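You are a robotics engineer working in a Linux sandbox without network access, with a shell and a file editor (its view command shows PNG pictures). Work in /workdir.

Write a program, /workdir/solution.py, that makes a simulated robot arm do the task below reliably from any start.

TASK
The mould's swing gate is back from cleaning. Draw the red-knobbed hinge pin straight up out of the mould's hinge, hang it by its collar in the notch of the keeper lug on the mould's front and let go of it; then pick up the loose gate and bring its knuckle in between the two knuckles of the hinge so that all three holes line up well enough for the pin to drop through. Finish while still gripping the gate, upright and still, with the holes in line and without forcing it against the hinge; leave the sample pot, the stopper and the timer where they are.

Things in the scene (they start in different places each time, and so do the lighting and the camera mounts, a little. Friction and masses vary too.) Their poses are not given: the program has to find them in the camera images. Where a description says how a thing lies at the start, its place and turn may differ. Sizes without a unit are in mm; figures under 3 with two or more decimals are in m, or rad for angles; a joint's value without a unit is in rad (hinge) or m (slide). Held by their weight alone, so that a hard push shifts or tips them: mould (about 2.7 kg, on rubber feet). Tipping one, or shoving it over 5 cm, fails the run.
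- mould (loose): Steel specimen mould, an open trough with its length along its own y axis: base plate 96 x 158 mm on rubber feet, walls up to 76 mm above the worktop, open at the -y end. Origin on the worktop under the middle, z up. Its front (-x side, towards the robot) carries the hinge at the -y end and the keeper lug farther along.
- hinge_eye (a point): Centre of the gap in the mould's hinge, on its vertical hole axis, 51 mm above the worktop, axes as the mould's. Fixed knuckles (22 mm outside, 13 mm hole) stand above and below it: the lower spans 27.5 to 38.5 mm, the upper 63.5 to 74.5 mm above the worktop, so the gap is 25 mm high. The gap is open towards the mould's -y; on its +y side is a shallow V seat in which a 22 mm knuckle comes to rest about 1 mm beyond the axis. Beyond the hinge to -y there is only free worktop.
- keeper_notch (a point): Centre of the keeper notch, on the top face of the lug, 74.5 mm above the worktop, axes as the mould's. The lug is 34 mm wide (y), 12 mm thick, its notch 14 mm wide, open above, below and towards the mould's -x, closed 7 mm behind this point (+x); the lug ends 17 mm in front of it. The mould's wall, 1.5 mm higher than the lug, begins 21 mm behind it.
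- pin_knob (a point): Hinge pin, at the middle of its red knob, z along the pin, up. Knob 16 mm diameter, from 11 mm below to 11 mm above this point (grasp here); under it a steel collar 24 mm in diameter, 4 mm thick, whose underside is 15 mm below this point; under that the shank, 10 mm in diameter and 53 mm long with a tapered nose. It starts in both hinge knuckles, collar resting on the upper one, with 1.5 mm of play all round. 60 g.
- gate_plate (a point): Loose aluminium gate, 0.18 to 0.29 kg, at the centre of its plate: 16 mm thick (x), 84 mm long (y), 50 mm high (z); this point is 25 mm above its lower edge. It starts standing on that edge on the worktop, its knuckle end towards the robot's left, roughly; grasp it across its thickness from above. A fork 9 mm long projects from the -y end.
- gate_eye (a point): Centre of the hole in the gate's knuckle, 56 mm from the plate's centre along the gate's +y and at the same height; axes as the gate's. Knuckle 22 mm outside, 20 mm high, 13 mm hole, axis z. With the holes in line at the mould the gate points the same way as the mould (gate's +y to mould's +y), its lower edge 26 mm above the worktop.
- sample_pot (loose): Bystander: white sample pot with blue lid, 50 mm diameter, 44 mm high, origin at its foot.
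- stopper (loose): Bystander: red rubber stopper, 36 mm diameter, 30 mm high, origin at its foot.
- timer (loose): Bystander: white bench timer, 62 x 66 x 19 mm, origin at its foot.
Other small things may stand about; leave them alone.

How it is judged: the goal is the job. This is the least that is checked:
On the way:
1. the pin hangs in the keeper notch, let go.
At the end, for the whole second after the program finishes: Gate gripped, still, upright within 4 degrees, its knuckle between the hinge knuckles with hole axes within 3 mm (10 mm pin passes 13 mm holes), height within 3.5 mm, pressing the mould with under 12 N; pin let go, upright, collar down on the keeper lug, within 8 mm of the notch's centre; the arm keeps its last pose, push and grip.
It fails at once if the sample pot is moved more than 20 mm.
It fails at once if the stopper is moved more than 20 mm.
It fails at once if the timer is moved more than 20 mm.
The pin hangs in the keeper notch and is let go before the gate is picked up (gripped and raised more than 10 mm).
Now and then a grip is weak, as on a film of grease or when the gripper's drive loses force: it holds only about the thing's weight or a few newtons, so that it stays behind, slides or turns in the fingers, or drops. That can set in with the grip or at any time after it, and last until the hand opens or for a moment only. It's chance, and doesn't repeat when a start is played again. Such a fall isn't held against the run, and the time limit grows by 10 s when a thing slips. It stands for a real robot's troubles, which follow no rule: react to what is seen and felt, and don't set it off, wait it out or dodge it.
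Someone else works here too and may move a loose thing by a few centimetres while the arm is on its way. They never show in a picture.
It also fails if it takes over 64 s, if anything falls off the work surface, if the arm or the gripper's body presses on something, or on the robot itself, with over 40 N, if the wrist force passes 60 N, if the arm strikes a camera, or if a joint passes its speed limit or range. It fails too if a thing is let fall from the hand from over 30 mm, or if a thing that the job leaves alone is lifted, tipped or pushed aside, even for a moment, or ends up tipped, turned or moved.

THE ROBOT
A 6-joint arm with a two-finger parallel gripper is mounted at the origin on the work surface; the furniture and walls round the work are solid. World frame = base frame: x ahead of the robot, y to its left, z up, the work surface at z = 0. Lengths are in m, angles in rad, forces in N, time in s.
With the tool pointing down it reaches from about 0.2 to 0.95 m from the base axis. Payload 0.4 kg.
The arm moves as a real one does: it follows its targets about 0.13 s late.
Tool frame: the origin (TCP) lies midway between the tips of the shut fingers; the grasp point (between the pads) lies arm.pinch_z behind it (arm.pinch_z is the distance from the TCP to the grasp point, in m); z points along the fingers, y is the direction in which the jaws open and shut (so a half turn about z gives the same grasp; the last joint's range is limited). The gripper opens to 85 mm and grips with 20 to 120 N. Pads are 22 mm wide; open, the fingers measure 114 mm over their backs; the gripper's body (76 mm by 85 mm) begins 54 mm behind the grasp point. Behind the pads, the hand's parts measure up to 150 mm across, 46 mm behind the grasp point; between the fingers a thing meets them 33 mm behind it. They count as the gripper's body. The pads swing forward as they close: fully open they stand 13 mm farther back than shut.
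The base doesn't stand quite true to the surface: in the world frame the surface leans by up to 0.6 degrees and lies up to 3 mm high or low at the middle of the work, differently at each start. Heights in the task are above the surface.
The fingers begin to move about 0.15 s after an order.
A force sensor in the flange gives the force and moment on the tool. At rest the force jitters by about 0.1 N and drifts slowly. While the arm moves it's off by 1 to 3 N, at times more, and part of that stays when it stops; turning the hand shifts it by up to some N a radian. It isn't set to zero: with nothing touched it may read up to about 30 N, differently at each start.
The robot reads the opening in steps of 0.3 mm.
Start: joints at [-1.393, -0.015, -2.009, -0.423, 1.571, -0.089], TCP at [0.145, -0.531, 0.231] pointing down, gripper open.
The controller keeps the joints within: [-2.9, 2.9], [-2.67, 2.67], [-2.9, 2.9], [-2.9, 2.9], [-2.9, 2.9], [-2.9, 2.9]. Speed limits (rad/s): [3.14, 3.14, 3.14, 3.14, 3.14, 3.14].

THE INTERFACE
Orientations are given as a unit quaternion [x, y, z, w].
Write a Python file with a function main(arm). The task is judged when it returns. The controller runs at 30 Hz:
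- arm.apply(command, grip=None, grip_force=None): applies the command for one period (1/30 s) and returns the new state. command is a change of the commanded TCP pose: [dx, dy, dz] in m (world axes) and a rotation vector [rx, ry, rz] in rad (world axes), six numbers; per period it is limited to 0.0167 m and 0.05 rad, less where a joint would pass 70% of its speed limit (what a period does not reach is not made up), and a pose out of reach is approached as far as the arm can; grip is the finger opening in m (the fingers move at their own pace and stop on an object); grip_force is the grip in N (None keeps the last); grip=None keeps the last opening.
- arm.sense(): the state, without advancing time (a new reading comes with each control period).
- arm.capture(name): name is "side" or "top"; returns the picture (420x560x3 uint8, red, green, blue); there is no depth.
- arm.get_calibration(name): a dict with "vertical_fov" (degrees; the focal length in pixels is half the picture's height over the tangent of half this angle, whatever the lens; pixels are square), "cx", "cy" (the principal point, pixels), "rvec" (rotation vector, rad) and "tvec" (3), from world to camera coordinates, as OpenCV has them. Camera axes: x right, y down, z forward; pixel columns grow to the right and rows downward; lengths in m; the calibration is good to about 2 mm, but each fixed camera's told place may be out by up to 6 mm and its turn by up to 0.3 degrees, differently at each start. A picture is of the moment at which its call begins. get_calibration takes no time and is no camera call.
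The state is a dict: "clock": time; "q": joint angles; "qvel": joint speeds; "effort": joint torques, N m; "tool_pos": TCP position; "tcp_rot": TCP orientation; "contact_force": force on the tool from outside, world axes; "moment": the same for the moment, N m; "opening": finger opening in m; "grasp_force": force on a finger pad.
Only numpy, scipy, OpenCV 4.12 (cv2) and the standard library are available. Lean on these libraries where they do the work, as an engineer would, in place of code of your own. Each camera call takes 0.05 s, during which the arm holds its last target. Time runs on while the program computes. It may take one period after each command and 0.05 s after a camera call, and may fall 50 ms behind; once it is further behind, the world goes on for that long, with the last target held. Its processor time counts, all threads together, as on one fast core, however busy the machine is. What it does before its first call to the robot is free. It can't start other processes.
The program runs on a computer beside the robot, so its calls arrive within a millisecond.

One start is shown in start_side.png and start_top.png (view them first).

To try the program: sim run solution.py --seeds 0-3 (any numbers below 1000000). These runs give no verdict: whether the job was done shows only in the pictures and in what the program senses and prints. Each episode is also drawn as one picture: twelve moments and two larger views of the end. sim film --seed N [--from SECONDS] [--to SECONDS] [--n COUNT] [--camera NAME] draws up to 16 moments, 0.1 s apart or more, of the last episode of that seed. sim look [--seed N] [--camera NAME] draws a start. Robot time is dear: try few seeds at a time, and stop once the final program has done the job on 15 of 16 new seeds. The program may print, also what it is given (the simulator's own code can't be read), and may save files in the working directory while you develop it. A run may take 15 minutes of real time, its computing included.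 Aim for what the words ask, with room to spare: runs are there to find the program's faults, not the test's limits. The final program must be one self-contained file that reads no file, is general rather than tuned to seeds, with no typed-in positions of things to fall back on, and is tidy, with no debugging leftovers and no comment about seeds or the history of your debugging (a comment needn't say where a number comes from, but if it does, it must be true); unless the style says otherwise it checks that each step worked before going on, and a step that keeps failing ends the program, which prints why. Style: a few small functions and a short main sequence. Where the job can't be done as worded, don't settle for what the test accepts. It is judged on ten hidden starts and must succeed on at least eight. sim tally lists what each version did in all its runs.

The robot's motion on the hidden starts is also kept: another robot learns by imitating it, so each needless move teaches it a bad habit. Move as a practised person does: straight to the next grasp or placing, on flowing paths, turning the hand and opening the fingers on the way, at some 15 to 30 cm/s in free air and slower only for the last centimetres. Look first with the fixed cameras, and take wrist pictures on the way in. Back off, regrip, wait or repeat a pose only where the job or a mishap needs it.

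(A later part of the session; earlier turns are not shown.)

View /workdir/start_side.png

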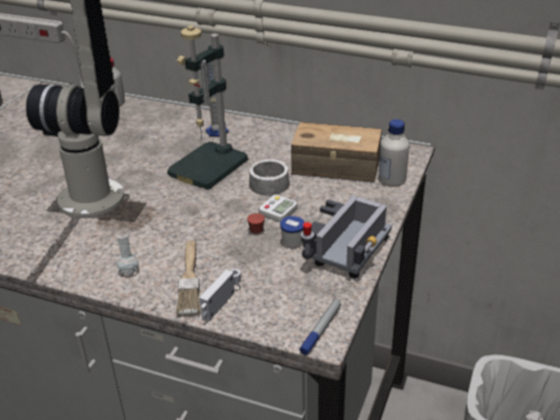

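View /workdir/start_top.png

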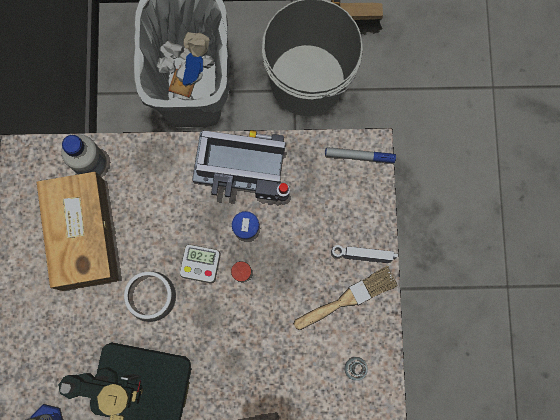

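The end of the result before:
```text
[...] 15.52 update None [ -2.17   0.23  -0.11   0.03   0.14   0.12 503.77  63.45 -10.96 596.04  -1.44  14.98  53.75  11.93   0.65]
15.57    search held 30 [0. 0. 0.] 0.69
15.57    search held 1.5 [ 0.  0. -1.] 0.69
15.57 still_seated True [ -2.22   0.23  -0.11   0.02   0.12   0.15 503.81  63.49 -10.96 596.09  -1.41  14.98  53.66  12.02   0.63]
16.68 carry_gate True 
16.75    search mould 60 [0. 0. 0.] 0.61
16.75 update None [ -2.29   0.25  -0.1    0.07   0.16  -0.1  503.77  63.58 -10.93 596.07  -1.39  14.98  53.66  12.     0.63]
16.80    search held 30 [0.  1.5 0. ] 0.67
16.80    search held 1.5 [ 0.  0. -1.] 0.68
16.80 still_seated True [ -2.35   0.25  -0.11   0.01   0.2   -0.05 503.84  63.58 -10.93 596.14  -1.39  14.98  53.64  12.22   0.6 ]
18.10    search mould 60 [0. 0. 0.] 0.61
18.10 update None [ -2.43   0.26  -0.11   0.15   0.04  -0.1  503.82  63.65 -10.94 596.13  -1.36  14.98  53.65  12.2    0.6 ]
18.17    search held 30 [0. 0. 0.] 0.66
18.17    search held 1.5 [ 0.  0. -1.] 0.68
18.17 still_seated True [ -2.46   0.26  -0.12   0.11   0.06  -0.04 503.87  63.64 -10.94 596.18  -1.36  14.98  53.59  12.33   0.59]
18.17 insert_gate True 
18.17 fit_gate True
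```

```bash
cd /workdir; cat > tr.py <<'E'
import pickle,sys,glob,numpy as np
np.set_printoptions(precision=1,suppress=True,linewidth=170)
cal,L,P,out=pickle.load(open(glob.glob('d/r_*%s*.pkl'%sys.argv[1])[-1],'rb')); a,b=map(float,sys.argv[2:4]); pp=None
for s,c,k in L:
    if a<=s['clock']<=b and pp is not None: print('%.2f'%s['clock'],s['tool_pos']*1e3,'cmd',c[:3]*3e4,'v %.0f'%(np.linalg.norm(s['tool_pos']-pp['tool_pos'])*1e3/(s['clock']-pp['clock'])),s['contact_force']-L[0][0]['contact_force'],'%.1f %.1f'%(s['opening']*1e3,s['grasp_force']))
    pp=s
E
python3 tr.py 495659 3.9 5; echo; python3 tr.py 482992 4.3 5.1; echo; python3 tr.py 482992 8.9 9.9; sim film --seed 0 --from 4.1 --to 5.2 --n 12 --camera side; sim tally
```

```text
3.92 [422.3   1.1  99.8] cmd [ -2.3   3.6 -58.8] v 110 [ 2.2  0.1 -0.9] 36.0 0.0
3.95 [422.2   1.1  96.6] cmd [ -1.9   3.6 -35.6] v 98 [ 1.7 -0.2 -0.5] 36.0 0.0
3.98 [422.    1.1  93.8] cmd [-1.6  3.6 -3.6] v 85 [ 1.6 -0.1  0.2] 36.0 0.0
4.02 [421.8   1.1  91.5] cmd [-1.2  3.6 -3.6] v 66 [ 1.5  0.7 -0.1] 36.0 0.0
4.05 [421.7   1.1  89.9] cmd [-0.7  3.6 -3.6] v 48 [ 2.   0.1 -0.5] 36.0 0.0
4.08 [421.7   1.1  88.9] cmd [-0.4  3.6 -3.6] v 30 [ 2.1 -0.4 -0.2] 36.0 0.0
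4.12 [421.7   1.2  88.3] cmd [-0.4  3.6 -3.6] v 19 [ 2.4 -0.6 -0.1] 34.6 0.0
4.15 [421.8   1.2  87.9] cmd [-0.4  3.6 -3.6] v 13 [ 2.1 -0.   0.1] 30.1 0.0
4.18 [421.8   1.3  87.6] cmd [-0.6  3.6 -3.6] v 10 [ 2.2 -0.3 -0.2] 25.1 0.0
4.22 [421.8   1.4  87.3] cmd [-0.5  3.6 -3.6] v 8 [ 2.7 -0.1  0.3] 20.1 0.0
4.25 [421.8   1.5  87.2] cmd [-0.5  3.6 -3.6] v 6 [ 1.5 -0.1  3.2] 15.3 10.3
4.28 [422.    1.5  87.2] cmd [0. 0. 0.] v 7 [ 2.3 -0.4  1.7] 14.5 30.0
4.32 [422.1   1.5  87.3] cmd [-1.1  3.4 19.7] v 3 [ 2.1 -0.2  1.7] 14.5 30.0
4.35 [422.1   1.5  87.2] cmd [-1.3  3.4 43.1] v 1 [ 2.1 -0.7  1.5] 14.5 30.0
4.38 [422.1   1.5  87.2] cmd [ 0.  0. 70.] v 1 [ 2.5 -0.7  0.8] 14.5 30.0
4.42 [421.6   1.7  87.3] cmd [ 0.   0.  93.3] v 14 [ 2.4 -0.1 -0.8] 14.5 29.9
4.45 [420.7   2.1  87.5] cmd [  0.    0.  116.7] v 31 [ 2.8  0.3 -2.1] 14.5 29.8
4.48 [419.9   1.8  88.7] cmd [  0.   0. 140.] v 43 [ 5.1 -0.2 -2.3] 14.5 29.8
4.52 [419.4   0.8  90.9] cmd [  0.    0.  163.3] v 76 [ 4.2 -0.9 -1.8] 15.3 10.6
4.55 [419.1   0.4  94. ] cmd [  0.    0.  186.7] v 93 [ 4.   0.3 -1.7] 15.6 4.3
4.58 [418.8  -0.1  97.8] cmd [  0.   0. 210.] v 115 [ 2.6 -2.6 -1.4] 15.6 2.4
4.62 [418.7   1.5 102.3] cmd [  0.   0. 220.] v 144 [ 1.7 -0.2 -1.4] 15.6 0.9
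4.65 [418.5   1.5 107.6] cmd [  0.   0. 220.] v 160 [ 2.3 -0.9 -1.7] 12.8 0.0
4.68 [418.6   1.9 113.7] cmd [  0.   0. 220.] v 183 [ 1.5 -2.1 -0.4] 7.3 0.0
4.72 [419.    2.5 120.3] cmd [ -46.   -15.8 -447.4] v 198 [ 1.2 -0.8  0.1] 2.0 0.0
4.75 [420.5   2.7 125.9] cmd [ -30.5    2.8 -205.4] v 176 [ 2.  -1.4  3.4] 0.3 0.0
4.78 [421.1   2.  127.7] cmd [0. 0. 0.] v 59 [ 2.8 -1.1  2.8] 0.0 0.0
4.82 [420.1   1.7 126.3] cmd [0. 0. 0.] v 52 [ 1.8 -0.9 -0.7] 0.0 0.0
4.85 [419.4   1.8 124.9] cmd [2.6 2.6 3.6] v 46 [ 2.2 -1.3 -0.7] 0.0 0.0
4.88 [419.1   2.3 123.8] cmd [0.7 1.4 1.2] v 38 [ 2.1 -0.9 -0.3] 0.0 0.0
4.92 [419.    2.9 123. ] cmd [-0.3  0.6 -3.6] v 30 [ 2.5 -0.4 -0.2] 1.4 0.0
4.95 [418.9   3.  122.5] cmd [ 0.  -0.9 -3.6] v 15 [ 2.1 -0.1 -0.6] 5.9 0.0
4.98 [418.9   2.9 122.2] cmd [ 0.1 -1.1 -3.6] v 10 [ 2.  -0.6 -0.5] 10.9 0.0

4.30 [502.9  58.6  89.5] cmd [ 1.2  3.6 -3.6] v 71 [-0.3  1.4 -0.7] 36.0 0.0
4.33 [502.8  58.7  87.9] cmd [ 1.7  3.6 -3.6] v 50 [-0.5  1.3 -0.9] 36.0 0.0
4.37 [502.9  59.   86.9] cmd [ 1.9  3.6 -3.6] v 31 [-0.5  1.3 -0.4] 36.0 0.0
4.40 [502.9  59.3  86.2] cmd [ 1.7  3.6 -3.6] v 22 [-0.2  1.1  0.1] 34.6 0.0
4.43 [503.1  59.6  85.8] cmd [ 1.6  3.6 -3.6] v 15 [-1.1  0.9  0.4] 30.1 0.0
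4.47 [503.2  59.9  85.6] cmd [ 1.2  3.6 -3.6] v 12 [-0.7  1.   0.5] 25.1 0.0
4.50 [503.2  60.3  85.3] cmd [ 0.9  3.6 -3.6] v 13 [-1.1  1.4  0.1] 20.1 0.0
4.53 [503.3  60.6  85.1] cmd [ 0.8  3.6 -3.6] v 11 [-1.6  1.7  1.7] 15.3 10.4
4.57 [503.5  60.6  85.2] cmd [ 0.7  3.6 -3.6] v 8 [-1.6  1.1  2.1] 14.5 29.5
4.60 [503.6  60.7  85.2] cmd [ 0.1  3.6 19.7] v 4 [-1.8  0.7  2.3] 14.5 29.6
4.63 [503.7  60.9  85.2] cmd [ 0.   0.  46.7] v 6 [-1.7  0.5  2.2] 14.5 29.6
4.67 [503.6  61.1  85.2] cmd [ 0.  0. 70.] v 7 [-1.3  0.6  2.2] 14.5 29.6
4.70 [503.4  61.4  85.3] cmd [ 0.   0.  93.3] v 10 [0.  1.2 1.4] 14.5 29.5
4.73 [502.4  61.6  85.4] cmd [  0.    0.  116.7] v 30 [-0.6  1.5 -1.5] 14.5 29.4
4.77 [501.4  61.7  86.1] cmd [  0.   0. 140.] v 38 [ 1.5  2.1 -2. ] 14.5 29.3
4.80 [501.   61.6  88.2] cmd [  0.    0.  163.3] v 64 [ 2.   0.2 -3. ] 14.8 24.7
4.83 [500.9  61.7  91.5] cmd [  0.    0.  186.7] v 100 [ 0.8 -0.4 -0.9] 15.6 7.0
4.87 [500.9  61.8  95.6] cmd [  0.   0. 210.] v 123 [-0.3  0.4 -0.8] 15.6 3.0
4.90 [500.7  61.9 100.3] cmd [  0.   0. 220.] v 140 [-1.1  1.2 -1.2] 15.6 0.7
4.93 [500.6  62.  105.7] cmd [  0.   0. 220.] v 163 [-0.5  1.5 -0.7] 13.4 0.0
4.97 [500.6  62.1 111.8] cmd [  0.   0. 220.] v 182 [-0.8  0.4 -0.3] 8.1 0.0
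5.00 [500.9  62.2 118.3] cmd [ -46.4  -13.8 -447.4] v 197 [-0.8  0.4  0.2] 2.5 0.0
5.03 [502.4  62.3 124.1] cmd [ -33.6   -9.5 -205.2] v 179 [-0.7  0.6  3.6] 0.3 0.0
5.07 [503.1  62.8 126. ] cmd [0. 0. 0.] v 63 [0.5 0.7 3.7] 0.0 0.0
5.10 [502.   63.2 124.7] cmd [0. 0. 0.] v 51 [-1.3  0.4 -0.4] 0.0 0.0

8.91 [503.1  60.5  88.5] cmd [ 0.7  3.6 -1.9] v 85 [-0.8  1.1  0.1] 36.0 0.0
8.94 [503.1  60.   86.3] cmd [ 1.   3.6 -2.4] v 67 [-0.6  0.3  0.4] 36.0 0.0
8.97 [503.1  59.1  84.8] cmd [ 1.1  3.6 -2.8] v 53 [-0.6 -0.7  0.3] 36.0 0.0
9.01 [503.1  59.8  83.9] cmd [ 1.1  3.6 -3.2] v 36 [-0.6  0.5  0.4] 36.0 0.0
9.04 [503.3  60.5  83.3] cmd [ 1.   3.6 -3. ] v 26 [-0.6  1.2  1.1] 34.6 0.0
9.07 [503.4  61.2  83. ] cmd [ 0.6  3.6 -1.7] v 23 [-0.3  1.5  1. ] 30.1 0.0
9.11 [503.5  61.5  82.8] cmd [ 0.3  3.6 -0.9] v 11 [-0.5  0.9  1. ] 25.1 0.0
9.14 [503.6  61.7  82.7] cmd [ 0.1  3.6 -0.3] v 9 [-0.1  0.9  1.2] 20.1 0.0
9.18 [503.6  62.   82.6] cmd [-0.2  3.6 -0.1] v 8 [0.4 0.6 2.7] 15.3 11.5
9.21 [503.8  62.   82.7] cmd [0. 0. 0.] v 6 [-0.2  0.8  2.5] 14.5 30.1
9.24 [503.8  62.   82.6] cmd [-0.6  3.  23.3] v 1 [-0.5  0.3  2.5] 14.5 30.1
9.28 [503.8  62.   82.7] cmd [-0.7  3.  46.7] v 1 [-0.   0.4  2.5] 14.5 30.1
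9.31 [503.8  62.   82.7] cmd [ 0.  0. 70.] v 1 [0.3 0.5 2.3] 14.5 30.1
9.34 [503.4  62.1  82.7] cmd [ 0.   0.  93.3] v 11 [0.2 0.4 1.2] 14.5 30.0
9.38 [502.5  62.3  83. ] cmd [  0.    0.  116.7] v 30 [-0.8  0.8 -1.1] 14.5 29.9
9.41 [501.6  62.4  84. ] cmd [  0.   0. 140.] v 40 [ 0.6  1.1 -2.1] 14.5 30.0
9.44 [501.3  62.2  86.3] cmd [  0.    0.  163.3] v 70 [ 2.4 -0.6 -2.3] 14.5 30.0
9.47 [501.4  62.3  89.7] cmd [  0.    0.  186.7] v 103 [ 1.7  0.6 -1.8] 14.5 30.0
9.51 [501.4  62.4  93.9] cmd [  0.   0. 210.] v 125 [ 1.5  0.1 -1.9] 14.5 29.9
9.54 [501.4  62.4  98.7] cmd [  0.   0. 220.] v 143 [ 1.8  0.1 -1.8] 14.5 29.9
9.57 [501.5  62.4 104.3] cmd [  0.   0. 220.] v 167 [ 1.8  0.4 -2. ] 14.5 29.9
9.61 [501.5  62.4 110.4] cmd [  0.   0. 220.] v 184 [ 1.5  1.2 -1.3] 14.5 29.9
9.64 [501.6  62.5 116.9] cmd [  0.2   1.6 218.4] v 195 [ 0.6  0.2 -1. ] 14.5 29.9
9.68 [501.6  62.6 123.7] cmd [  4.9  38.4 181.5] v 205 [ 0.2  0.8 -0.9] 14.5 29.9
9.71 [501.7  62.8 130.6] cmd [ 11.5  90.3 129.3] v 206 [-0.6  0.1 -0.6] 14.5 29.9
9.74 [502.   63.5 137.2] cmd [ 18.1 142.1  77.4] v 200 [0.  0.1 0. ] 14.5 29.9
9.78 [502.5  65.  143.2] cmd [ 24.7 193.8  25.5] v 185 [-0.5  0.1 -0.5] 14.5 29.9
9.81 [503.1  67.7 148. ] cmd [ 27.8 218.2   0.9] v 167 [-0.1  0.3 -0.3] 14.5 29.9
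9.84 [503.8  71.6 151.7] cmd [ 27.8 218.2   0.9] v 162 [-0.5  0.3  0.4] 14.5 29.9
9.88 [504.4  76.6 154. ] cmd [ 27.8 218.2   0.9] v 168 [-0.9 -1.1  0.4] 14.5 29.9
picture: /workdir/pics/part_0_0.png
version 1, probe.py: 2 runs, on seeds 0-1; peak wrist force 0 N, highest fall 0 mm, largest shift of a thing to be left alone 0 mm
version 2, probe2.py: 1 runs, on seeds 0; peak wrist force 1 N, highest fall 0 mm, largest shift of a thing to be left alone 0 mm
version 3, t1.py: 2 runs, on seeds 3,7; peak wrist force 10 N, highest fall 0 mm, largest shift of a thing to be left alone 0 mm
version 4, h2.py: 4 runs, on seeds 0,3-4,12; peak wrist force 8 N, highest fall 0 mm, largest shift of a thing to be left alone 3 mm
The program as it stands hasn't run.
```

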